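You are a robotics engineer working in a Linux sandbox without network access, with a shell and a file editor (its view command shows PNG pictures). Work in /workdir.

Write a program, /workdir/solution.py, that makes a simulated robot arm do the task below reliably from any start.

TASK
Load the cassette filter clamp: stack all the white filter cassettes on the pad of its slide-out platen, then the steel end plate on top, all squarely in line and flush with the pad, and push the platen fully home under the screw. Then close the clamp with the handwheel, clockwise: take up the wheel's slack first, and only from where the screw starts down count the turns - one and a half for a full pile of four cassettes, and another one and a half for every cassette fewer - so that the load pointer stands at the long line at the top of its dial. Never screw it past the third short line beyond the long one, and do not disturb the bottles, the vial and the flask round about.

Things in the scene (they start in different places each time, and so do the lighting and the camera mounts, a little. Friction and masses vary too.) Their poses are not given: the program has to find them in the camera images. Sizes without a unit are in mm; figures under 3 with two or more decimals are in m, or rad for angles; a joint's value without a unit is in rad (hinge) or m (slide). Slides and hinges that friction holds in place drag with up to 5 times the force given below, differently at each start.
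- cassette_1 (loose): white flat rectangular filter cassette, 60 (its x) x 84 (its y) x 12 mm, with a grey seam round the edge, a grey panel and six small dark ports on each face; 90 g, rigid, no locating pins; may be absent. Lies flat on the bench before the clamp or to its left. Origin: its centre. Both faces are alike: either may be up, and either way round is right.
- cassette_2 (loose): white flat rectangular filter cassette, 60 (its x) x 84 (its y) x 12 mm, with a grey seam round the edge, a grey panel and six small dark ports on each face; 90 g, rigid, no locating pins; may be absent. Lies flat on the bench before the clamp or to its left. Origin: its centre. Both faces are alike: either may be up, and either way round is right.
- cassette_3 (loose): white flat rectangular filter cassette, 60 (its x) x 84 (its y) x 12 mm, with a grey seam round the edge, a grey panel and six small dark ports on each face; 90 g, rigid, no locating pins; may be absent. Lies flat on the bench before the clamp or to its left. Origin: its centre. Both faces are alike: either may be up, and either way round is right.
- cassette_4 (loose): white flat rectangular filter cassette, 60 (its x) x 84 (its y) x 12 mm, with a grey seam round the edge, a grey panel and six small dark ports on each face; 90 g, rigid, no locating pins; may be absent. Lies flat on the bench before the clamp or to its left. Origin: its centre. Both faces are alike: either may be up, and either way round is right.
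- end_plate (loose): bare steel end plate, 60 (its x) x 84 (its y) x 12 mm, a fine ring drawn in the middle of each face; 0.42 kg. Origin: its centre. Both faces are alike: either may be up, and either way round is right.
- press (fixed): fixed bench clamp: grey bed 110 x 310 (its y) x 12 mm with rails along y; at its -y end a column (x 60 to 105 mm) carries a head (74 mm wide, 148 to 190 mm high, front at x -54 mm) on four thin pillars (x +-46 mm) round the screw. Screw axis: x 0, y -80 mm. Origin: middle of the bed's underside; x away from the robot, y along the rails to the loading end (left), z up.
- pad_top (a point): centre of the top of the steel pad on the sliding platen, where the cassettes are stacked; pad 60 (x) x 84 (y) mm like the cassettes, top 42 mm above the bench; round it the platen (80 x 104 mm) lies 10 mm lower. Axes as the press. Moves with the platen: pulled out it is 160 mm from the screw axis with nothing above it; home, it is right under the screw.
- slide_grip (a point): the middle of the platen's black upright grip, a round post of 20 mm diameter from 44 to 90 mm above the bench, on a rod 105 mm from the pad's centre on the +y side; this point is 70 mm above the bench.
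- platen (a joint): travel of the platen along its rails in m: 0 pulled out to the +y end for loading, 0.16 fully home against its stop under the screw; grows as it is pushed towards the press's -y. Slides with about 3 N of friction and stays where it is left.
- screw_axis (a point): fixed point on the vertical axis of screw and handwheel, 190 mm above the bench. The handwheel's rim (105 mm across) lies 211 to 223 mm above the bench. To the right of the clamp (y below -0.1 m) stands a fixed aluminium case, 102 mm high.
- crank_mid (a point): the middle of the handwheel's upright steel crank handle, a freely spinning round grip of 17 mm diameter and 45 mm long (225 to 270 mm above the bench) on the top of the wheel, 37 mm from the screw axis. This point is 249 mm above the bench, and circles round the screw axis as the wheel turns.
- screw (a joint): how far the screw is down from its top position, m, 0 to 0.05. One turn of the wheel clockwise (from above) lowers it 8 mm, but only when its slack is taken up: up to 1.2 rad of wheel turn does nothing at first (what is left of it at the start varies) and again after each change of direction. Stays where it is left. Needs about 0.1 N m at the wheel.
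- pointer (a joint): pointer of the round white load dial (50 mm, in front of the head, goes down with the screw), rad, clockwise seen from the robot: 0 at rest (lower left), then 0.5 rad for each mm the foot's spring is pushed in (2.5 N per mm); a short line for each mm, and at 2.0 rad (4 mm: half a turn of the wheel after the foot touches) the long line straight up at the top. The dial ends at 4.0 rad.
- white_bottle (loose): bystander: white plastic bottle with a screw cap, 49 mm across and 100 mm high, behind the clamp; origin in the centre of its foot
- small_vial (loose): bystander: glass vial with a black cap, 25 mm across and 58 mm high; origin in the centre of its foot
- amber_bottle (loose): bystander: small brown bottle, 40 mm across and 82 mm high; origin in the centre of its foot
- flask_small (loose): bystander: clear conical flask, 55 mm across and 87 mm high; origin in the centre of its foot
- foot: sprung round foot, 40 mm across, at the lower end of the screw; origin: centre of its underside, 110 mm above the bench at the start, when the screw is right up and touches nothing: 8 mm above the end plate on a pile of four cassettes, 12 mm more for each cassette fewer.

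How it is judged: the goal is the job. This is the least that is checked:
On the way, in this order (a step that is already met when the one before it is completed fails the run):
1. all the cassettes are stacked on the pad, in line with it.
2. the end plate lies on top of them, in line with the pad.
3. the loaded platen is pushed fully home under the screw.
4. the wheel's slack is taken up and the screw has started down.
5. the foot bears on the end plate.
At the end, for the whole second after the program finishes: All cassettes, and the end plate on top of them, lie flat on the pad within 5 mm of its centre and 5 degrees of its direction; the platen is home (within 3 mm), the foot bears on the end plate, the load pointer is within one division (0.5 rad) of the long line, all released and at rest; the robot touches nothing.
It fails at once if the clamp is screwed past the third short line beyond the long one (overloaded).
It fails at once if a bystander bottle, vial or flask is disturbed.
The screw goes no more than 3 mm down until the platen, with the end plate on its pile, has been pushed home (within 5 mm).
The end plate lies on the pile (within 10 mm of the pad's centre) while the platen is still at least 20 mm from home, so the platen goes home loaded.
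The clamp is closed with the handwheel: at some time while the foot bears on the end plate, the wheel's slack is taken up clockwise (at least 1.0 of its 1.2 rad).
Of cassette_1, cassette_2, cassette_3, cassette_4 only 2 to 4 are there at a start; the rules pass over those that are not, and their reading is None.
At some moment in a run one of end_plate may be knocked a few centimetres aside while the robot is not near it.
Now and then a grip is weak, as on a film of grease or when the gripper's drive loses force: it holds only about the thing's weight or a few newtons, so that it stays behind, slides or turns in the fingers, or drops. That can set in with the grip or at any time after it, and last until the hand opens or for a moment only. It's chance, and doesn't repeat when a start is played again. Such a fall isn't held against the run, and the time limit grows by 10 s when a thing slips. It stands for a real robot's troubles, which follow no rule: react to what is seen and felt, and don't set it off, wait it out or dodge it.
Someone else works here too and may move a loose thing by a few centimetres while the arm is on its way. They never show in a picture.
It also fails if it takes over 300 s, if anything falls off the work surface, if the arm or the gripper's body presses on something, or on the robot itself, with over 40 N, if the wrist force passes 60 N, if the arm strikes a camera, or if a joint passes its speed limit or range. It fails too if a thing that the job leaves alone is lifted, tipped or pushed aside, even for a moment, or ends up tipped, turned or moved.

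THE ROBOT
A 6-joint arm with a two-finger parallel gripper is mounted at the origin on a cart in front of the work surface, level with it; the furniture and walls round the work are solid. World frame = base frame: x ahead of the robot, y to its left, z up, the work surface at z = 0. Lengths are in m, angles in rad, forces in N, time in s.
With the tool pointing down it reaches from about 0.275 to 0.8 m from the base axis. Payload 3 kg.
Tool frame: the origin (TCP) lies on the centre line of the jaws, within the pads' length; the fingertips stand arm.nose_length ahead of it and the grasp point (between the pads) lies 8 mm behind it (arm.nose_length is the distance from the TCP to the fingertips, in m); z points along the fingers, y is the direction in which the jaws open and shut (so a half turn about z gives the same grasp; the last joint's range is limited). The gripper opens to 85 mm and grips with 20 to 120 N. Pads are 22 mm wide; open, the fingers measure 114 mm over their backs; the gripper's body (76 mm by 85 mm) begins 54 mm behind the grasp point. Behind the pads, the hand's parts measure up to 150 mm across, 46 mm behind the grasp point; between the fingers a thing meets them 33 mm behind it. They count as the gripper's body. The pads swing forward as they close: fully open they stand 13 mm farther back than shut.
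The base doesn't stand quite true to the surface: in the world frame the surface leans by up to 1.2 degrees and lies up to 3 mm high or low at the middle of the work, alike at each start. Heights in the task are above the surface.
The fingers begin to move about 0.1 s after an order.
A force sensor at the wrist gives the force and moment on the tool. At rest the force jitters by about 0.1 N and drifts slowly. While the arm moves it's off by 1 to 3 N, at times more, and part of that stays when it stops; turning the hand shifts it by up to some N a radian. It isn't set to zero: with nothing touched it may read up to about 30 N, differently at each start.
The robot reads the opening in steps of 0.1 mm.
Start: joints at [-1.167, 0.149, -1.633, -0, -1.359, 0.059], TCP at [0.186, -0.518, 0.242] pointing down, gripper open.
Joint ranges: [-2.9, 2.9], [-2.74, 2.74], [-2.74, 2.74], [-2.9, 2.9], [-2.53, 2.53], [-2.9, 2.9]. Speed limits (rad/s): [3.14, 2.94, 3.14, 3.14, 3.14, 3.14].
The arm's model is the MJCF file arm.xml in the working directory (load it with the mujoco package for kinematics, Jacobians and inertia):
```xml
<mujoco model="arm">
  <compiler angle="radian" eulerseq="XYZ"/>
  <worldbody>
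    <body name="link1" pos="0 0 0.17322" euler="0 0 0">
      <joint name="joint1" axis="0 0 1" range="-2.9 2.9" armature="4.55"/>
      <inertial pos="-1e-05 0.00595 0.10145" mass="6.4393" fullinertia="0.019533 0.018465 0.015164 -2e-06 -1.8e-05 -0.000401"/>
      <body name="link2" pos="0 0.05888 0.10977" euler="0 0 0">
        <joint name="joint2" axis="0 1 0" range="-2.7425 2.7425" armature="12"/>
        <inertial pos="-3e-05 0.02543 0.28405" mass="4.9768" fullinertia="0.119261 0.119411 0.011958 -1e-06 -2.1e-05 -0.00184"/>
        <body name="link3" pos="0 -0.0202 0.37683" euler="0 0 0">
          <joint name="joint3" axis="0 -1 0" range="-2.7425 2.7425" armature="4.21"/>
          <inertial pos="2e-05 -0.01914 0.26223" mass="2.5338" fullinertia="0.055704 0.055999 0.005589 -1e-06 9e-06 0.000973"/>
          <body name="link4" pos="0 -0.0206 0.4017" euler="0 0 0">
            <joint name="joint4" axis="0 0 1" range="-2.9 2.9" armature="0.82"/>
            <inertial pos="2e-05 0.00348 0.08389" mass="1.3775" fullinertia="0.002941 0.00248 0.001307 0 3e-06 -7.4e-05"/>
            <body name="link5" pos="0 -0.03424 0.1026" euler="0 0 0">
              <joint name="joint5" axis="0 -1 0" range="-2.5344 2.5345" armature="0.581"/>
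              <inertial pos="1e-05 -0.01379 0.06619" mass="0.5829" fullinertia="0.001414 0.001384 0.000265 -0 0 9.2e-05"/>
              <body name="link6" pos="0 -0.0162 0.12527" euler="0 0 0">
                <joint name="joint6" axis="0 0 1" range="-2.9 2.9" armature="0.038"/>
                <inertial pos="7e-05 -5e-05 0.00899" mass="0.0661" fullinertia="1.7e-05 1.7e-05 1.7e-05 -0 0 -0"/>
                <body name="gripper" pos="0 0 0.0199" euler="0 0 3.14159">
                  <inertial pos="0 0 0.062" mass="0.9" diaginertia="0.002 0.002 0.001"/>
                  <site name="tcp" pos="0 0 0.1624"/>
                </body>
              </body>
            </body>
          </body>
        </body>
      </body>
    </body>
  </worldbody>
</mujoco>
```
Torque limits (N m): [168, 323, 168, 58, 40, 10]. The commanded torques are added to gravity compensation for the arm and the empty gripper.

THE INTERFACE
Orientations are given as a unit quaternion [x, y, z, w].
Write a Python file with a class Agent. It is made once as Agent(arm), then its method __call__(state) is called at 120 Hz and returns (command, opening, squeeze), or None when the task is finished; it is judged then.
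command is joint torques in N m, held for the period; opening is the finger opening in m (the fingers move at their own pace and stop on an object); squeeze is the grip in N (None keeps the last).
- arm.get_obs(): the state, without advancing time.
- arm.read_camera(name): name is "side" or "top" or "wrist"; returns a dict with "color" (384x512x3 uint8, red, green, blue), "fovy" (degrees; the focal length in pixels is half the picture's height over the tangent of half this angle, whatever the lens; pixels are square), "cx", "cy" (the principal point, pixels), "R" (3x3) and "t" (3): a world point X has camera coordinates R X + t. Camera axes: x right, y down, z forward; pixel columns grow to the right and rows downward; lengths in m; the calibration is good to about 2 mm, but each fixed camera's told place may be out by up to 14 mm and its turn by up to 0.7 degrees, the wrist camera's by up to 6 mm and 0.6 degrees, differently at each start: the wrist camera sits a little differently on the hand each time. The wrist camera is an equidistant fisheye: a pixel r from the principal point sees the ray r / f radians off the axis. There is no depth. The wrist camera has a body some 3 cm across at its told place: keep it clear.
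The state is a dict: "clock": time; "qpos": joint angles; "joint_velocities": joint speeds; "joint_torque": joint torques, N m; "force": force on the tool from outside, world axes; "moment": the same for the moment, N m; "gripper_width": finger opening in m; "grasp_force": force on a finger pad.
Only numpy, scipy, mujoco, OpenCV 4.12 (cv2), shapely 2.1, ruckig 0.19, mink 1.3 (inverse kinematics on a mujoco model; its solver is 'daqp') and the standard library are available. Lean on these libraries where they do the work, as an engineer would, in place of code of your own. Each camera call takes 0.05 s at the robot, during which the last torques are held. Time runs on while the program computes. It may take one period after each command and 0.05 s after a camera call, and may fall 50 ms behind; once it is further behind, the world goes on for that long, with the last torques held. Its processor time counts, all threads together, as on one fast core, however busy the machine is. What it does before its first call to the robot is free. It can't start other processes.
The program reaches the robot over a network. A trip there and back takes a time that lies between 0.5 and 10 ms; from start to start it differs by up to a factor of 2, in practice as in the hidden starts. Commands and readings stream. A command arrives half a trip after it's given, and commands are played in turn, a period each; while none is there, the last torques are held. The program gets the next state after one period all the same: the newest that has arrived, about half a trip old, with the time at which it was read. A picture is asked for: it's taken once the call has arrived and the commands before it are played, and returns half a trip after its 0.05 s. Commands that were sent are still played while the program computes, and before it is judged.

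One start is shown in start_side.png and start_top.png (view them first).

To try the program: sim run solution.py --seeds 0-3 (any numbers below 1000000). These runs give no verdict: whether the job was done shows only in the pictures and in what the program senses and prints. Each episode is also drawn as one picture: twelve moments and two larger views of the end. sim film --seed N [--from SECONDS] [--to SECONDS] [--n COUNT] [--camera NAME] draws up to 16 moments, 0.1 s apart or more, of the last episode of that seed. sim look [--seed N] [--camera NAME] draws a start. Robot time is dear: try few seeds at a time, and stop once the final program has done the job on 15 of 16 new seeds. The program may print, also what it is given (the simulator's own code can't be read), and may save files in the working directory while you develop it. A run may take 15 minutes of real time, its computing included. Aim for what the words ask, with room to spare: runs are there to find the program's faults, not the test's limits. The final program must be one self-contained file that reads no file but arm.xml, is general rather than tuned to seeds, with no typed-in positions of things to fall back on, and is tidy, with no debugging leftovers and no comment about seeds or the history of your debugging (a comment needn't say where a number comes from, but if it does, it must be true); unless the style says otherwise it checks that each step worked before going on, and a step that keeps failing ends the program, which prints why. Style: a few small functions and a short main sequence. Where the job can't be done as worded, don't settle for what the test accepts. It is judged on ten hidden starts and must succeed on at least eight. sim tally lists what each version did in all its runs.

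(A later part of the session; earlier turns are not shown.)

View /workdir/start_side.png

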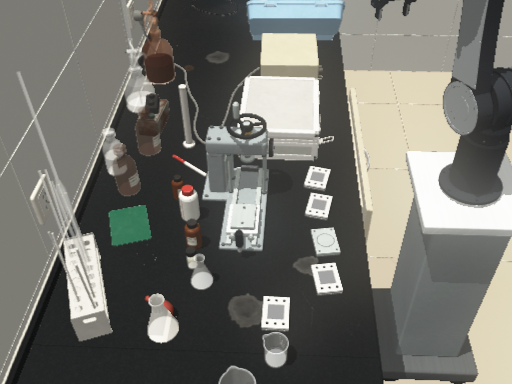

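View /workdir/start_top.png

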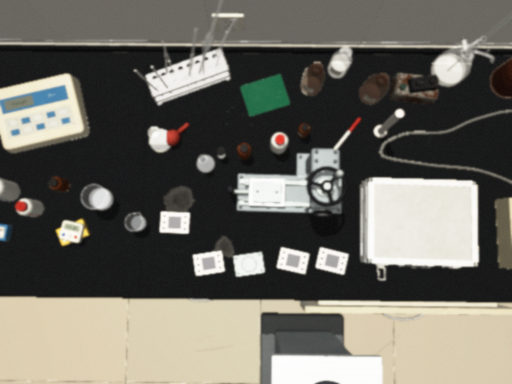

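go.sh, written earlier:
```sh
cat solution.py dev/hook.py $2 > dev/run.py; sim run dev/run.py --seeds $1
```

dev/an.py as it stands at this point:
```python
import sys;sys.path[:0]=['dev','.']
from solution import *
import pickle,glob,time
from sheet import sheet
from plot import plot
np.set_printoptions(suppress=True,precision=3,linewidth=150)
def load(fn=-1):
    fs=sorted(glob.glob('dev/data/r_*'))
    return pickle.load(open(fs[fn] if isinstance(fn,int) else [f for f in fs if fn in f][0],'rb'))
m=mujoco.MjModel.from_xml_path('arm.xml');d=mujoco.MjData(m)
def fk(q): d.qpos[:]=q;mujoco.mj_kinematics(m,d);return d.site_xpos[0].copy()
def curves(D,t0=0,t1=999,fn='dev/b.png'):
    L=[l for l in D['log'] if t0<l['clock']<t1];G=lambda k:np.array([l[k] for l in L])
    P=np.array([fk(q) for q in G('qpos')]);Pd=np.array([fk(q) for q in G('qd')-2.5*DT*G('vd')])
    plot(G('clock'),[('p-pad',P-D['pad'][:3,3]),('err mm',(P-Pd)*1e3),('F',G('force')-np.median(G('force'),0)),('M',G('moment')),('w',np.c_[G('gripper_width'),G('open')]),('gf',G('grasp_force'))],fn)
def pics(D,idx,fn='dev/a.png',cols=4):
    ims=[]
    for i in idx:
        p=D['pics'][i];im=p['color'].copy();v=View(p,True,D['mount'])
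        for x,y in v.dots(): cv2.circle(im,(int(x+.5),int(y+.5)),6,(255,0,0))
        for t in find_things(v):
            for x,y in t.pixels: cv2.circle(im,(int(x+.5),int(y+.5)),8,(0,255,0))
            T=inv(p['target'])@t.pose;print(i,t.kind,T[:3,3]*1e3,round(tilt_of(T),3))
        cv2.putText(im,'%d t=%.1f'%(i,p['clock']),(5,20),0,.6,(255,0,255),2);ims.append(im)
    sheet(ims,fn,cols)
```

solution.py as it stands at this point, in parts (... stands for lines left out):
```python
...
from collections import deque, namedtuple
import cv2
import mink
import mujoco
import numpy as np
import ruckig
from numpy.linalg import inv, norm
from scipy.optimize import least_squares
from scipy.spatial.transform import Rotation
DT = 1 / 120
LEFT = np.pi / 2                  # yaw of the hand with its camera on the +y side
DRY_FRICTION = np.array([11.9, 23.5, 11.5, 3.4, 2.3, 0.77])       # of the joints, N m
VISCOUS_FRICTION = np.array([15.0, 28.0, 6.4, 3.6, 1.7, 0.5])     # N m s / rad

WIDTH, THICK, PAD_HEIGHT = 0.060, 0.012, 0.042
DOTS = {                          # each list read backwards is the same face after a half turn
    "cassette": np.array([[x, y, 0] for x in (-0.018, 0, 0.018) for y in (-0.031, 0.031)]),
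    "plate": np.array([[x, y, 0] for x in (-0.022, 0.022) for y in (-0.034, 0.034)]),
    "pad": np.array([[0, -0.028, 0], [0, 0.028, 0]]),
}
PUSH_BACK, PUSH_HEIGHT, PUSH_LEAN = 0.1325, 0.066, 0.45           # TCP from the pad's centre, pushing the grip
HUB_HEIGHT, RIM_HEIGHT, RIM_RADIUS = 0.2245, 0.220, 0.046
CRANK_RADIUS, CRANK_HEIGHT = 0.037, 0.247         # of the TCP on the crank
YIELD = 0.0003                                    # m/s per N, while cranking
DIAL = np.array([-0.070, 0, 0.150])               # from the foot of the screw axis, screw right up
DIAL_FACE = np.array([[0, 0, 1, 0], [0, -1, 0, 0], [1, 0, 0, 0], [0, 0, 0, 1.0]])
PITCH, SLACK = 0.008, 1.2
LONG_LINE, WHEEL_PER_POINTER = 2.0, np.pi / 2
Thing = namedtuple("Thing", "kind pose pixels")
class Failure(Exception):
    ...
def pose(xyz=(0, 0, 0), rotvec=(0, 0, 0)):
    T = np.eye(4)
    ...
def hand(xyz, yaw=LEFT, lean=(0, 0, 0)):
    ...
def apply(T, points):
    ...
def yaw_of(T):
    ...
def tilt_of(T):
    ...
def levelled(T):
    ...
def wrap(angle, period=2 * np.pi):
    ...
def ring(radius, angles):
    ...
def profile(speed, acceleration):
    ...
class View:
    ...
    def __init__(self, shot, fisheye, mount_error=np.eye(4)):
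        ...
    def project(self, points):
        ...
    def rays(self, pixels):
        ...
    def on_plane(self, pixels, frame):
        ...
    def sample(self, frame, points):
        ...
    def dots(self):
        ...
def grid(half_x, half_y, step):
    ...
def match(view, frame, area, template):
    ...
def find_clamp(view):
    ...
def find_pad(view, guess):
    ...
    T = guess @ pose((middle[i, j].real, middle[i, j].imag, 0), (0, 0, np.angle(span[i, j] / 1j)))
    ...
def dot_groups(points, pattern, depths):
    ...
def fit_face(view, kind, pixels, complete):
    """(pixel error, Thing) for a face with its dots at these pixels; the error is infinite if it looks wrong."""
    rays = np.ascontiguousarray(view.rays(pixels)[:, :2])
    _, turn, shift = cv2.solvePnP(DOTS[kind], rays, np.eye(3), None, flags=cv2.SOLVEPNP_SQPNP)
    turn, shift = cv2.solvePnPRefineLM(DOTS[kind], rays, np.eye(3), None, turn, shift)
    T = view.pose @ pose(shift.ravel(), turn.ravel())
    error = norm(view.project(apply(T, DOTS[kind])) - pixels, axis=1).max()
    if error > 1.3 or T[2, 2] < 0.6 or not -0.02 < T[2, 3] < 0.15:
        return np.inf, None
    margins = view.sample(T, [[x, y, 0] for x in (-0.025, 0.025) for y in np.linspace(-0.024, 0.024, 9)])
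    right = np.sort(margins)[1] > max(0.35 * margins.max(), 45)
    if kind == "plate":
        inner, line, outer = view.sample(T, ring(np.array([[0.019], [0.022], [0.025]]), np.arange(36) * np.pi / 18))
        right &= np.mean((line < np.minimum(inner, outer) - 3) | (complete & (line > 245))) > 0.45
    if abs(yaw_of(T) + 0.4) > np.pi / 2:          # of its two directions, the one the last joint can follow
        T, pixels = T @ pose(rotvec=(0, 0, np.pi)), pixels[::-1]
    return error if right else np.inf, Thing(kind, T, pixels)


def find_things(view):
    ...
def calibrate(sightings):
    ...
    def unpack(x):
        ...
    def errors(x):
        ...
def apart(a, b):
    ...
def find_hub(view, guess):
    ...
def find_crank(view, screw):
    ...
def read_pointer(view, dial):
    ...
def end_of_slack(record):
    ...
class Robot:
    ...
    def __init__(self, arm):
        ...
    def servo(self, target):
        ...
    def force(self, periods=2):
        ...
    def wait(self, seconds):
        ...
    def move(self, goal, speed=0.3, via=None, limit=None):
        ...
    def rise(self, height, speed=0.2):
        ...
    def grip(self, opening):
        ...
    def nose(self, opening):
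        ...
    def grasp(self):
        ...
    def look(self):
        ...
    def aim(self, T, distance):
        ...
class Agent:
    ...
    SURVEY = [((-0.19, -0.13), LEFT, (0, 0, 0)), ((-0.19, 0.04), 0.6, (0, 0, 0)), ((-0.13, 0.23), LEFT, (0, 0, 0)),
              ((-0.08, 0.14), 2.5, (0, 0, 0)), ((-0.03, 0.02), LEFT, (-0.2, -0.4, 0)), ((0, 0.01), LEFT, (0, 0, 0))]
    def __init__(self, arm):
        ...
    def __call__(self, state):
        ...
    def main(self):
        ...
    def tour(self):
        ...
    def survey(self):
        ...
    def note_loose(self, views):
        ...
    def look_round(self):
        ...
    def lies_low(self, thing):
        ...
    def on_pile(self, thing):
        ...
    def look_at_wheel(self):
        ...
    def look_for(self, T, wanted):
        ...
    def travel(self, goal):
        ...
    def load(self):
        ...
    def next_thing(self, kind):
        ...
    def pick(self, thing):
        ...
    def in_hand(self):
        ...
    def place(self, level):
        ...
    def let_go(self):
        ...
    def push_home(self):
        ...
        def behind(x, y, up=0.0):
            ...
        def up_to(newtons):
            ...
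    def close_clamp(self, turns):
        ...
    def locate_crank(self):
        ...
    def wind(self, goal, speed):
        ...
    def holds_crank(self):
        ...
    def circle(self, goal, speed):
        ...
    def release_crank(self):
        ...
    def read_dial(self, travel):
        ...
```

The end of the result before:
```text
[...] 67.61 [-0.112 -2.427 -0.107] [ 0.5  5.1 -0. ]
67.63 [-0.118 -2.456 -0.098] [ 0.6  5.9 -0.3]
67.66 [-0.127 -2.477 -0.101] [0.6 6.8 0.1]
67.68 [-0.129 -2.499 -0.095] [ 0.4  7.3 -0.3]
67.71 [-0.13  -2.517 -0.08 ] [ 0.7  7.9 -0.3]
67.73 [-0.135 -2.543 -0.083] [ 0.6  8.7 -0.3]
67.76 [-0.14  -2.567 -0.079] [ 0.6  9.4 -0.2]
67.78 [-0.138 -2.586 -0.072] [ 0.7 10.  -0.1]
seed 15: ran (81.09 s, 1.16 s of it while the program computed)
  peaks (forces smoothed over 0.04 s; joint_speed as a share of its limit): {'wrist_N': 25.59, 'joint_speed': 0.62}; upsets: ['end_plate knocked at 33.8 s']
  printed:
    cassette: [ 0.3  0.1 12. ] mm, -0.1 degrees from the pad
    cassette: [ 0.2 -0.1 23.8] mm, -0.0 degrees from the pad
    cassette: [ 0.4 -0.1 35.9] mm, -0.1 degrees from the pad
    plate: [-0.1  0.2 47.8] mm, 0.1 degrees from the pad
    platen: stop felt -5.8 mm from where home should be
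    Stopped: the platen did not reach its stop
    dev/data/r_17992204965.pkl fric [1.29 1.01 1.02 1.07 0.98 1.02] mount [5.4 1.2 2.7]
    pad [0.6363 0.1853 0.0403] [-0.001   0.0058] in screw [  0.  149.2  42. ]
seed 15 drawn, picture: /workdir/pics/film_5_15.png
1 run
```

```bash
cd /workdir; sed -i 's/PUSH_LEAN = 0.1325, 0.066, 0.45 /PUSH_LEAN = 0.127, 0.066, 0.45  /' solution.py; grep -n PUSH_LEAN solution.py; sh dev/go.sh 20-23 dev/homecheck.py
```

```text
30:PUSH_BACK, PUSH_HEIGHT, PUSH_LEAN = 0.127, 0.066, 0.45            # TCP from the pad's centre, pushing the grip
619:            return self.screw @ hand((x, y + PUSH_BACK, PUSH_HEIGHT + up), LEFT, (-PUSH_LEAN, 0, 0))
seed 20: ran (98.03 s, 1.29 s of it while the program computed)
  peaks (forces smoothed over 0.04 s; joint_speed as a share of its limit): {'wrist_N': 25.38, 'joint_speed': 0.63}; upsets: ['cassette_1 was moved 26 mm at 2.8 s']
  printed:
    cassette: [ 0.2  0.1 13.2] mm, -0.1 degrees from the pad
    cassette: [ 0.3  0.2 24.9] mm, -0.3 degrees from the pad
    cassette: [ 0.2 -0.2 35.4] mm, -0.1 degrees from the pad
    cassette: [ 0.  -0.2 47.2] mm, -0.1 degrees from the pad
    plate: [ 0.4 -0.6 58.5] mm, 0.7 degrees from the pad
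    platen: stop felt 0.3 mm from where home should be
    HOME [np.complex128(-0.4+0.3j), np.complex128(-0.4+0.3j)]
    slack: 0.59 rad; 1.5 turns from there
    pointer: +0.03 rad from the long line
    dev/data/r_17992208201.pkl fric [1.06 0.92 1.03 1.07 1.04 1.01] mount [0.1 0.6 1.2]
    pad [0.619  0.1593 0.0405] [-0.0003  0.0064] in screw [ -0.4 141.2  42. ]
seed 21: ran (12.3 s, 0.47 s of it while the program computed)
  peaks (forces smoothed over 0.04 s; joint_speed as a share of its limit): {'wrist_N': 0.97, 'joint_speed': 0.62}
  printed:
    Stopped: the wrist camera does not show the pad and the things to load
    dev/data/r_17992207331.pkl fric [1.05 1.02 1.01 1.07 1.01 1.02] mount [0. 0. 0.]
seed 22: ran (99.14 s, 1.25 s of it while the program computed)
  peaks (forces smoothed over 0.04 s; joint_speed as a share of its limit): {'wrist_N': 25.56, 'joint_speed': 0.63}
  printed:
    cassette: [ 0.2 -0.2 11.7] mm, 0.0 degrees from the pad
    cassette: [ 0.2 -0.1 24. ] mm, -0.1 degrees from the pad
    cassette: [ 0.3 -0.1 36.1] mm, 0.0 degrees from the pad
    cassette: [ 0.2  0.2 48. ] mm, 0.0 degrees from the pad
    plate: [-0.2 -0.  60.1] mm, -0.1 degrees from the pad
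    platen: stop felt 0.1 mm from where home should be
    HOME [np.complex128(-0.4+0.1j), np.complex128(-0-1.7j)]
    slack: 0.65 rad; 1.5 turns from there
    pointer: -0.02 rad from the long line
    dev/data/r_17992208247.pkl fric [1.21 0.92 1.03 1.06 1.05 1.01] mount [ 0.5 -2.2 -3.2]
    pad [0.6201 0.1355 0.0406] [-0.0003  0.0063] in screw [  0.  130.4  42. ]
seed 23: ran (102.26 s, 1.38 s of it while the program computed)
  peaks (forces smoothed over 0.04 s; joint_speed as a share of its limit): {'wrist_N': 25.62, 'joint_speed': 0.62}; upsets: ['cassette_1 was moved 27 mm at 2.5 s', 'end_plate knocked at 39.0 s']
  printed:
    cassette: [ 0.1 -0.  11.9] mm, -0.1 degrees from the pad
    cassette: [ 0.1 -0.1 23.8] mm, -0.0 degrees from the pad
    the plate did not come up
    plate: [-0.2  0.3 36.2] mm, -0.3 degrees from the pad
    platen: stop felt 0.0 mm from where home should be
    HOME [np.complex128(-0.1+0.2j), np.complex128(0.1-0j)]
    slack: 0.52 rad; 4.5 turns from there
    pointer: -0.01 rad from the long line
    dev/data/r_17992208274.pkl fric [1.01 0.93 1.03 1.08 1.04 1.02] mount [ 0.5 -1.8  3.2]
    pad [0.6345 0.1652 0.0404] [0.0012 0.0067] in screw [  0. 138.  42.]
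seed 20 drawn, picture: /workdir/pics/film_9_20.png
seed 21 drawn, picture: /workdir/pics/film_9_21.png
seed 22 drawn, picture: /workdir/pics/film_9_22.png
seed 23 drawn, picture: /workdir/pics/film_9_23.png
4 run
```

```bash
cd /workdir; wc -l solution.py; grep -n "def \|^class" solution.py | awk '{print $1,$2,$3}' | tr '\n' ' '; python -c "
import sys;sys.path.insert(0,'dev')
from an import *
D=load('207331');print(D['pad']);pics(D,[1,2,3,4,5,6],cols=3)
for p in D['pics'][1:]: print([t.pose[:3,3] for t in find_pad(View(p,True),D['pad'])])
D=load('208201');pics(D,[1,6,7,11,12,-5,-4,-3,-1],'dev/b.png',3)
"
```

View /workdir/dev/a.png

View /workdir/dev/b.png

```text
715 solution.py
42:class Failure(Exception):  48:def pose(xyz=(0, 0, 54:def hand(xyz, yaw=LEFT, 59:def apply(T, points): 63:def yaw_of(T):  67:def tilt_of(T):  71:def levelled(T):  75:def wrap(angle, period=2 79:def ring(radius, angles): 83:def profile(speed, acceleration): 94:class View:  97: def __init__(self, 104: def project(self, 110: def rays(self, 116: def on_plane(self, 122: def sample(self, 128: def dots(self): 138:def grid(half_x, half_y, 143:def match(view, frame, 150:def find_clamp(view):  164:def find_pad(view, guess): 177:def dot_groups(points, pattern, 197:def fit_face(view, kind, 216:def find_things(view):  238:def calibrate(sightings):  249: def unpack(x): 254: def errors(x): 271:def apart(a, b): 275:def find_hub(view, guess): 284:def find_crank(view, screw): 297:def read_pointer(view, dial): 313:def end_of_slack(record):  326:class Robot:  329: def __init__(self, 341: def servo(self, 361: def force(self, 364: def wait(self, 368: def move(self, 386: def rise(self, 389: def grip(self, 400: def nose(self, 404: def grasp(self): 408: def look(self): 412: def aim(self, 419:class Agent:  424: def __init__(self, 431: def __call__(self, 441: def main(self): 449: def tour(self): 457: def survey(self): 469: def note_loose(self, 478: def look_round(self): 483: def lies_low(self, 486: def on_pile(self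, 490: def look_at_wheel(self): 495: def look_for(self, 504: def travel(self, 512: def load(self): 541: def next_thing(self, 550: def pick(self, 581: def in_hand(self): 590: def place(self, 607: def let_go(self): 613: def push_home(self): 618: def behind(x, 627: def up_to(newtons): 641: def close_clamp(self, 662: def locate_crank(self): 667: def wind(self, 686: def holds_crank(self): 689: def circle(self, 705: def release_crank(self): 709: def read_dial(self, [[ 0.999  0.052  0.     0.649]
 [-0.052  0.999 -0.     0.192]
 [-0.     0.     1.     0.042]
 [ 0.     0.     0.     1.   ]]
1 cassette [ 17.5   -17.903 206.094] 0.015
2 cassette [ -13.997 -110.957  207.999] 0.021
2 plate [ 142.872 -140.324  209.43 ] 0.012
3 plate [ -3.453  -0.902 208.612] 0.012
4 cassette [ 106.965 -100.276  208.746] 0.004
4 cassette [ -58.437 -259.358  208.188] 0.004
4 plate [ 83.348  58.334 211.48 ] 0.074
5 cassette [  83.089 -194.891  102.871] 0.44
6 cassette [ 103.442 -244.833  209.397] 0.004
[]
[]
[]
[]
[]
[]
1 cassette [-72.337   5.199 206.697] 0.009
1 cassette [ 72.452 -10.395 207.515] 0.027
6 cassette [ -67.528 -200.479  207.43 ] 0.009
6 cassette [  27.851 -197.005  207.981] 0.009
6 plate [ 146.165 -186.53   208.36 ] 0.004
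7 cassette [ 188.237 -209.37   307.538] 0.007
7 cassette [  43.543 -194.58   307.896] 0.009
11 cassette [  61.6   -205.779  107.014] 0.001
11 cassette [ 0.103  0.159 63.822] 0.021
12 cassette [-0.041  0.022 64.886] 0.003
-5 plate [-0.01  -0.152 -3.641] 0.001
-4 plate [-0.571  0.405 66.492] 0.021
```

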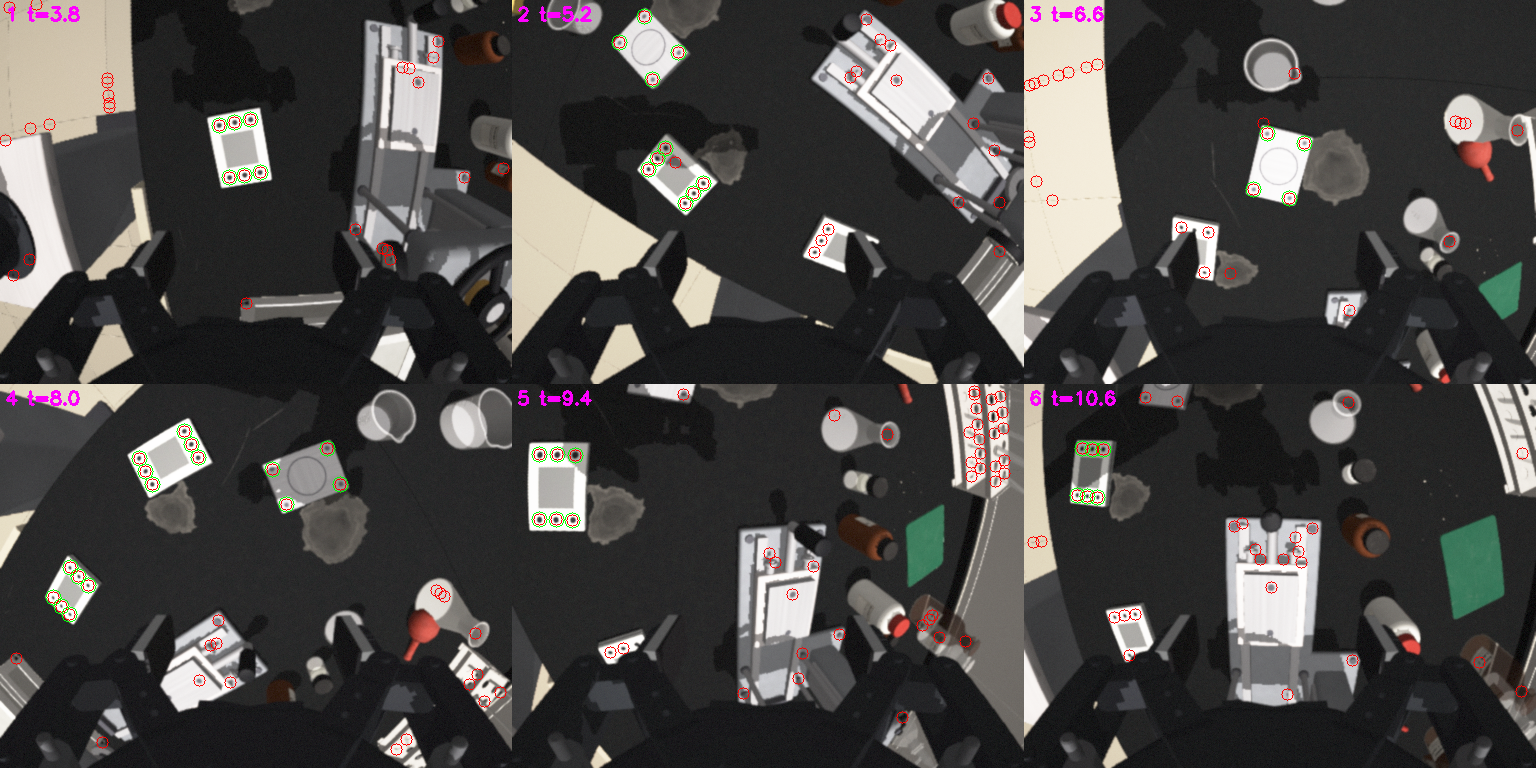

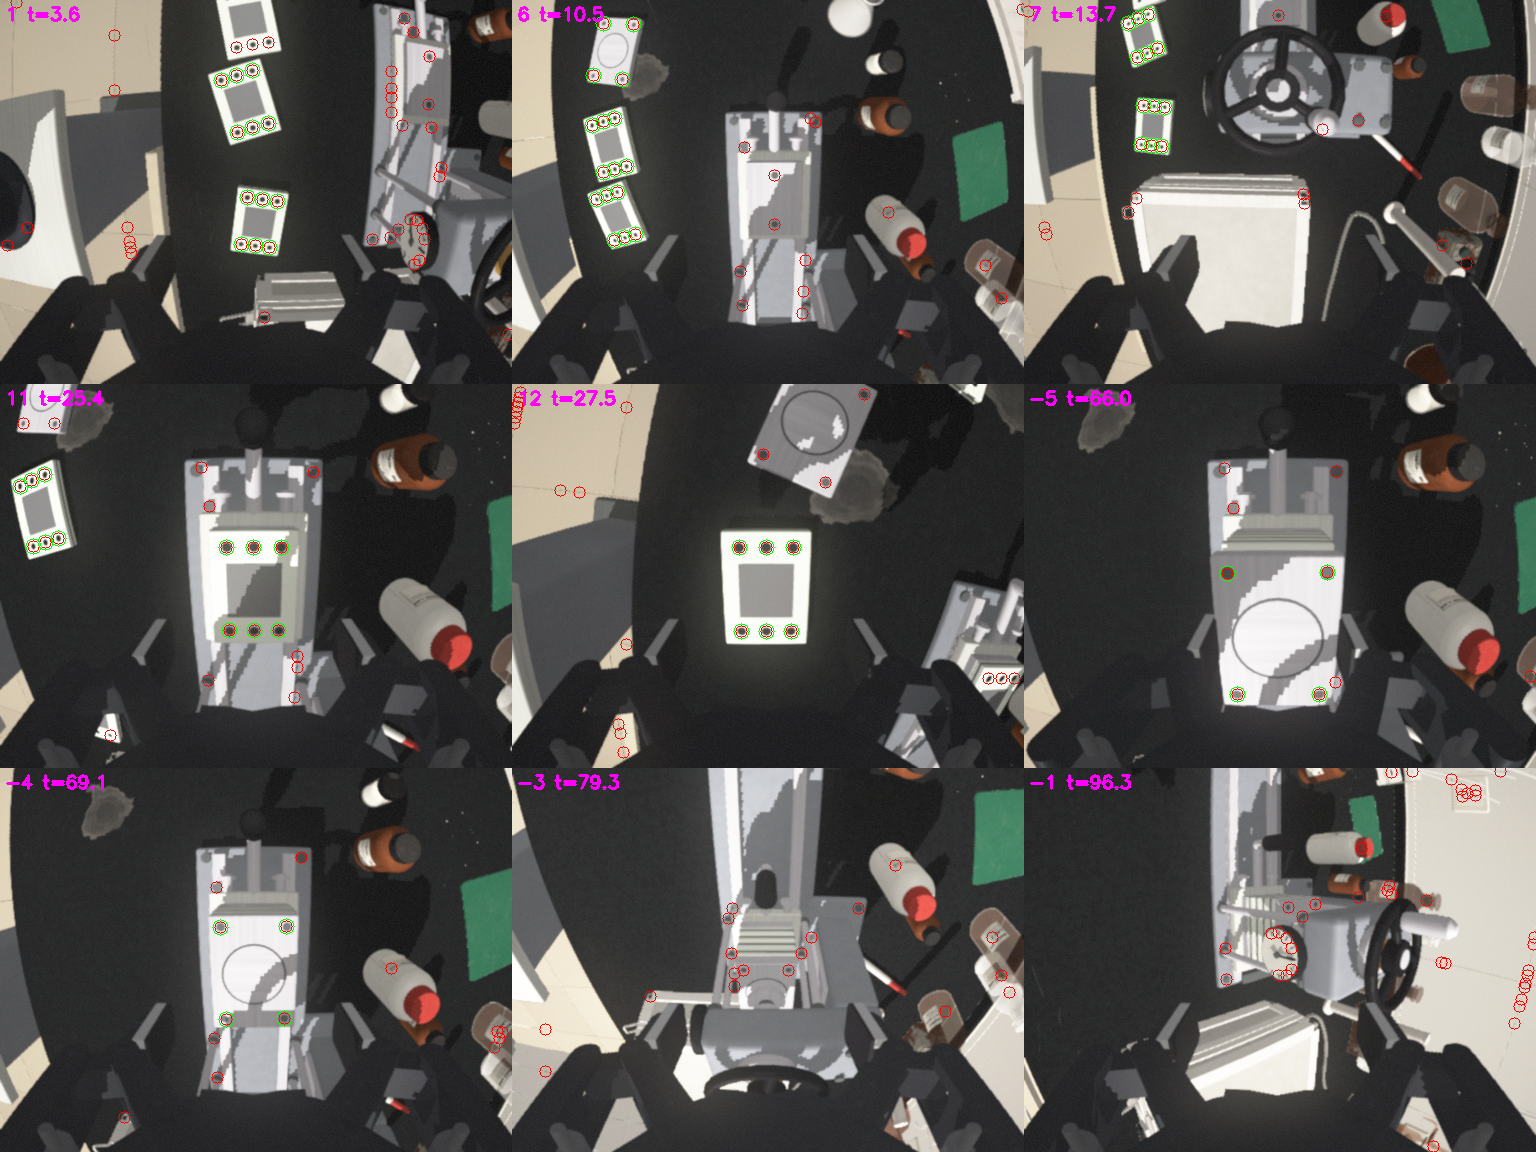

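```bash
cd /workdir; cp solution.py dev/v1.py; python - <<'E'
s=open('solution.py').read()
a=s.index("def find_pad");b=s.index("def dot_groups")
s=s[:a]+'''def spot_strength(view, frame, area, radius):
    """How much each place of a grid looks like the middle of a dark spot: the step in brightness across its
    rim, capped in each direction so that the edge of a shadow counts for little."""
    step = norm(area[1, 0] - area[0, 0])
    image = np.log(view.sample(frame, area) + 10)
    gap = 0.7 * norm(view.pose[:3, 3] - frame[:3, 3]) / view.focal

    def shifted(by):
        return cv2.warpAffine(image, np.float32([[1, 0, -by[1] / step], [0, 1, -by[0] / step]]), image.shape[::-1],
                              borderMode=cv2.BORDER_REPLICATE)

    return np.mean([np.tanh((shifted((radius + gap) * d) - shifted((radius - gap) * d)) / 0.25)
                    for d in ring(1.0, np.arange(20) * np.pi / 10)], axis=0)


def centre_spot(view, frame, place, radius):
    """Pixel of the middle of the dark spot that lies within about 2 mm of this place in the frame."""
    area = grid(radius + 0.004, radius + 0.004, 0.0003) + place
    strength = spot_strength(view, frame, area, radius) - 2 * (norm(area - place, axis=-1) > 0.0025)
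    weights = np.maximum(strength - strength.max() + 0.04, 0)
    return view.project(apply(frame, np.tensordot(weights, area, 2) / weights.sum()))


def find_pad(view, guess):
    """The pad as a list of one or no Thing: the clearest pair of spots that lie like its two screws."""
    area = grid(0.04, 0.07, 0.0006)
    strength = spot_strength(view, guess, area, DOT_RADIUS["pad"])
    peaks = (strength == cv2.dilate(strength, np.ones((9, 9)))) & (strength > 0.25)
    points, strength = area[peaks] @ [1, 1j, 0], strength[peaks]
    span, middle = points - points[:, None], (points + points[:, None]) / 2
    score = (strength + strength[:, None]) * (abs(abs(span) - 0.056) < 0.0025) * (abs(np.angle(span / 1j)) < 0.1)
    if not score.size or score.max() < 0.9:
        return []
    i, j = np.unravel_index(score.argmax(), score.shape)
    T = guess @ pose((middle[i, j].real, middle[i, j].imag, 0), (0, 0, np.angle(span[i, j] / 1j)))
    return [Thing("pad", T, np.array([centre_spot(view, guess, p, DOT_RADIUS["pad"]) for p in area[peaks][[i, j]]]))]


'''+s[b:]
s=s.replace('''PUSH_BACK,''','''DOT_RADIUS = {"cassette": 0.0032, "plate": 0.003, "pad": 0.0036}
PUSH_BACK,''',1)
a=s.index("def fit_face");b=s.index("    margins = view")
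s=s[:a]+'''def solve_pose(view, kind, pixels):
    """(largest pixel error, pose) of a face with its dots at these pixels."""
    rays = np.ascontiguousarray(view.rays(pixels)[:, :2])
    _, turn, shift = cv2.solvePnP(DOTS[kind], rays, np.eye(3), None, flags=cv2.SOLVEPNP_SQPNP)
    turn, shift = cv2.solvePnPRefineLM(DOTS[kind], rays, np.eye(3), None, turn, shift)
    T = view.pose @ pose(shift.ravel(), turn.ravel())
    return norm(view.project(apply(T, DOTS[kind])) - pixels, axis=1).max(), T


def fit_face(view, kind, pixels, complete):
    """(pixel error, Thing) for a face with its dots near these pixels; the error is infinite if it looks wrong."""
    error, T = solve_pose(view, kind, pixels)
    if error > 1.8 or T[2, 2] < 0.6 or not -0.02 < T[2, 3] < 0.15:
        return np.inf, None
'''+s[b:]
s=s.replace('''    if abs(yaw_of(T) + 0.4) > np.pi / 2: ''','''    if not right:
        return np.inf, None
    pixels = np.array([centre_spot(view, T, p, DOT_RADIUS[kind]) for p in DOTS[kind]])
    error, T = solve_pose(view, kind, pixels)
    if abs(yaw_of(T) + 0.4) > np.pi / 2: ''')
s=s.replace("return error if right else np.inf, Thing(kind, T, pixels)","return error if error < 1.3 else np.inf, Thing(kind, T, pixels)")
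open('solution.py','w').write(s)
E
cat > dev/t3.py <<'E'
import sys;sys.path.insert(0,'dev')
from an import *
import v1,solution
for f in sorted(glob.glob('dev/data/r_*')):
    D=pickle.load(open(f,'rb'));g=find_clamp(View(D['pics'][0],False))
    V=[View(p,True) for p in D['pics'][1:7]];t=time.process_time()
    P=[find_pad(v,g) for v in V];S=[(v,a) for v,p in zip(V,P) for a in find_things(v)+p];m,pad=calibrate(S)
    print(f[-10:],[len(p) for p in P],[round(float(norm(v.project(apply(pad,DOTS['pad']))-p[0].pixels,axis=1).max()),1) for v,p in zip(V,P) if p],(inv(D['pad'])@pad)[:3,3]*1e3,'yaw',round(np.degrees(yaw_of(inv(D['pad'])@pad)),2),'top',(inv(pad)@g)[:2,3]*1e3,round(yaw_of(inv(pad)@g),3),round(time.process_time()-t,1))
    for mod in (v1,solution):
        R=[]
        for p in D['pics'][1:]:
            for a in mod.find_things(mod.View(p,True,m)):
                T=inv(pad)@a.pose
                if (inv(p['target'])@a.pose)[2,3]>.03: R.append((a.kind=='plate',wrap(T[2,3]+(.03 if T[2,3]<0 else 0),.012)*1e3,tilt_of(T)))
        R=np.array(R);print('    ',mod.__name__,[(int((R[:,0]==k).sum()),abs(R[R[:,0]==k,1:]).mean(0).round(3).tolist(),abs(R[R[:,0]==k,1:]).max(0).round(2).tolist()) for k in (0,1)])
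E
python dev/t3.py
```

```text
199862.pkl [1, 1, 0, 1, 1, 1] [0.1, 0.0, 0.1, 0.1, 0.1] [-0.036 -0.026 -0.061] yaw 0.04 top [-10.417  23.768] 0.015 1.8
     v1 [(24, [0.321, 0.005], [1.28, 0.02]), (22, [0.341, 0.013], [1.12, 0.09])]
     solution [(24, [0.315, 0.004], [1.24, 0.01]), (22, [0.31, 0.012], [1.34, 0.13])]
202365.pkl [1, 1, 0, 1, 1, 1] [0.1, 0.0, 0.1, 0.0, 0.1] [0.018 0.023 0.034] yaw -0.01 top [-3.762 -0.191] -0.005 1.0
     v1 [(20, [0.267, 0.01], [1.69, 0.06]), (7, [0.23, 0.009], [0.54, 0.02])]
     solution [(20, [0.23, 0.005], [0.83, 0.02]), (7, [0.633, 0.012], [3.04, 0.03])]
204965.pkl [1, 1, 0, 1, 1, 1] [0.1, 0.1, 0.1, 0.1, 0.0] [-0.043 -0.024 -0.064] yaw -0.08 top [-6.134  9.189] 0.039 0.8
     v1 [(23, [0.299, 0.005], [1.68, 0.02]), (6, [0.518, 0.004], [1.15, 0.01])]
     solution [(23, [0.209, 0.004], [1.03, 0.02]), (6, [0.687, 0.005], [2.1, 0.01])]
207331.pkl [1, 1, 0, 1, 1, 1] [0.5, 0.2, 49.6, 0.1, 0.2] [-10.433 -31.642  -1.664] yaw -1.63 top [ 9.532 31.914] 0.028 1.0
     v1 [(6, [0.357, 0.007], [0.82, 0.02]), (3, [1.174, 0.028], [3.12, 0.07])]
     solution [(6, [0.341, 0.006], [0.69, 0.02]), (3, [0.652, 0.012], [1.05, 0.02])]
208201.pkl [1, 1, 0, 1, 1, 1] [0.1, 0.0, 0.1, 0.0, 0.0] [-0.008 -0.014 -0.021] yaw -0.01 top [-9.038 -3.263] -0.004 0.8
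     v1 [(25, [0.428, 0.008], [1.67, 0.03]), (7, [0.391, 0.007], [1.46, 0.02])]
     solution [(25, [0.274, 0.006], [1.04, 0.03]), (7, [0.193, 0.004], [0.33, 0.01])]
208247.pkl [1, 1, 0, 1, 1, 1] [0.1, 0.1, 0.0, 0.1, 0.1] [-0.058  0.     0.078] yaw -0.01 top [-6.447 17.674] 0.021 0.9
     v1 [(30, [0.258, 0.007], [2.33, 0.03]), (5, [0.232, 0.004], [0.54, 0.01])]
     solution [(30, [0.233, 0.005], [1.12, 0.02]), (5, [0.3, 0.007], [0.73, 0.02])]
208274.pkl [1, 1, 1, 1, 1, 1] [0.0, 0.1, 28.7, 0.0, 0.1, 0.1] [ 0.044 -0.022  0.039] yaw 0.01 top [-3.737  2.518] 0.025 0.9
     v1 [(15, [0.616, 0.004], [3.84, 0.01]), (10, [0.537, 0.011], [1.49, 0.05])]
     solution [(15, [0.588, 0.004], [2.63, 0.01]), (10, [0.253, 0.007], [0.7, 0.01])]
```

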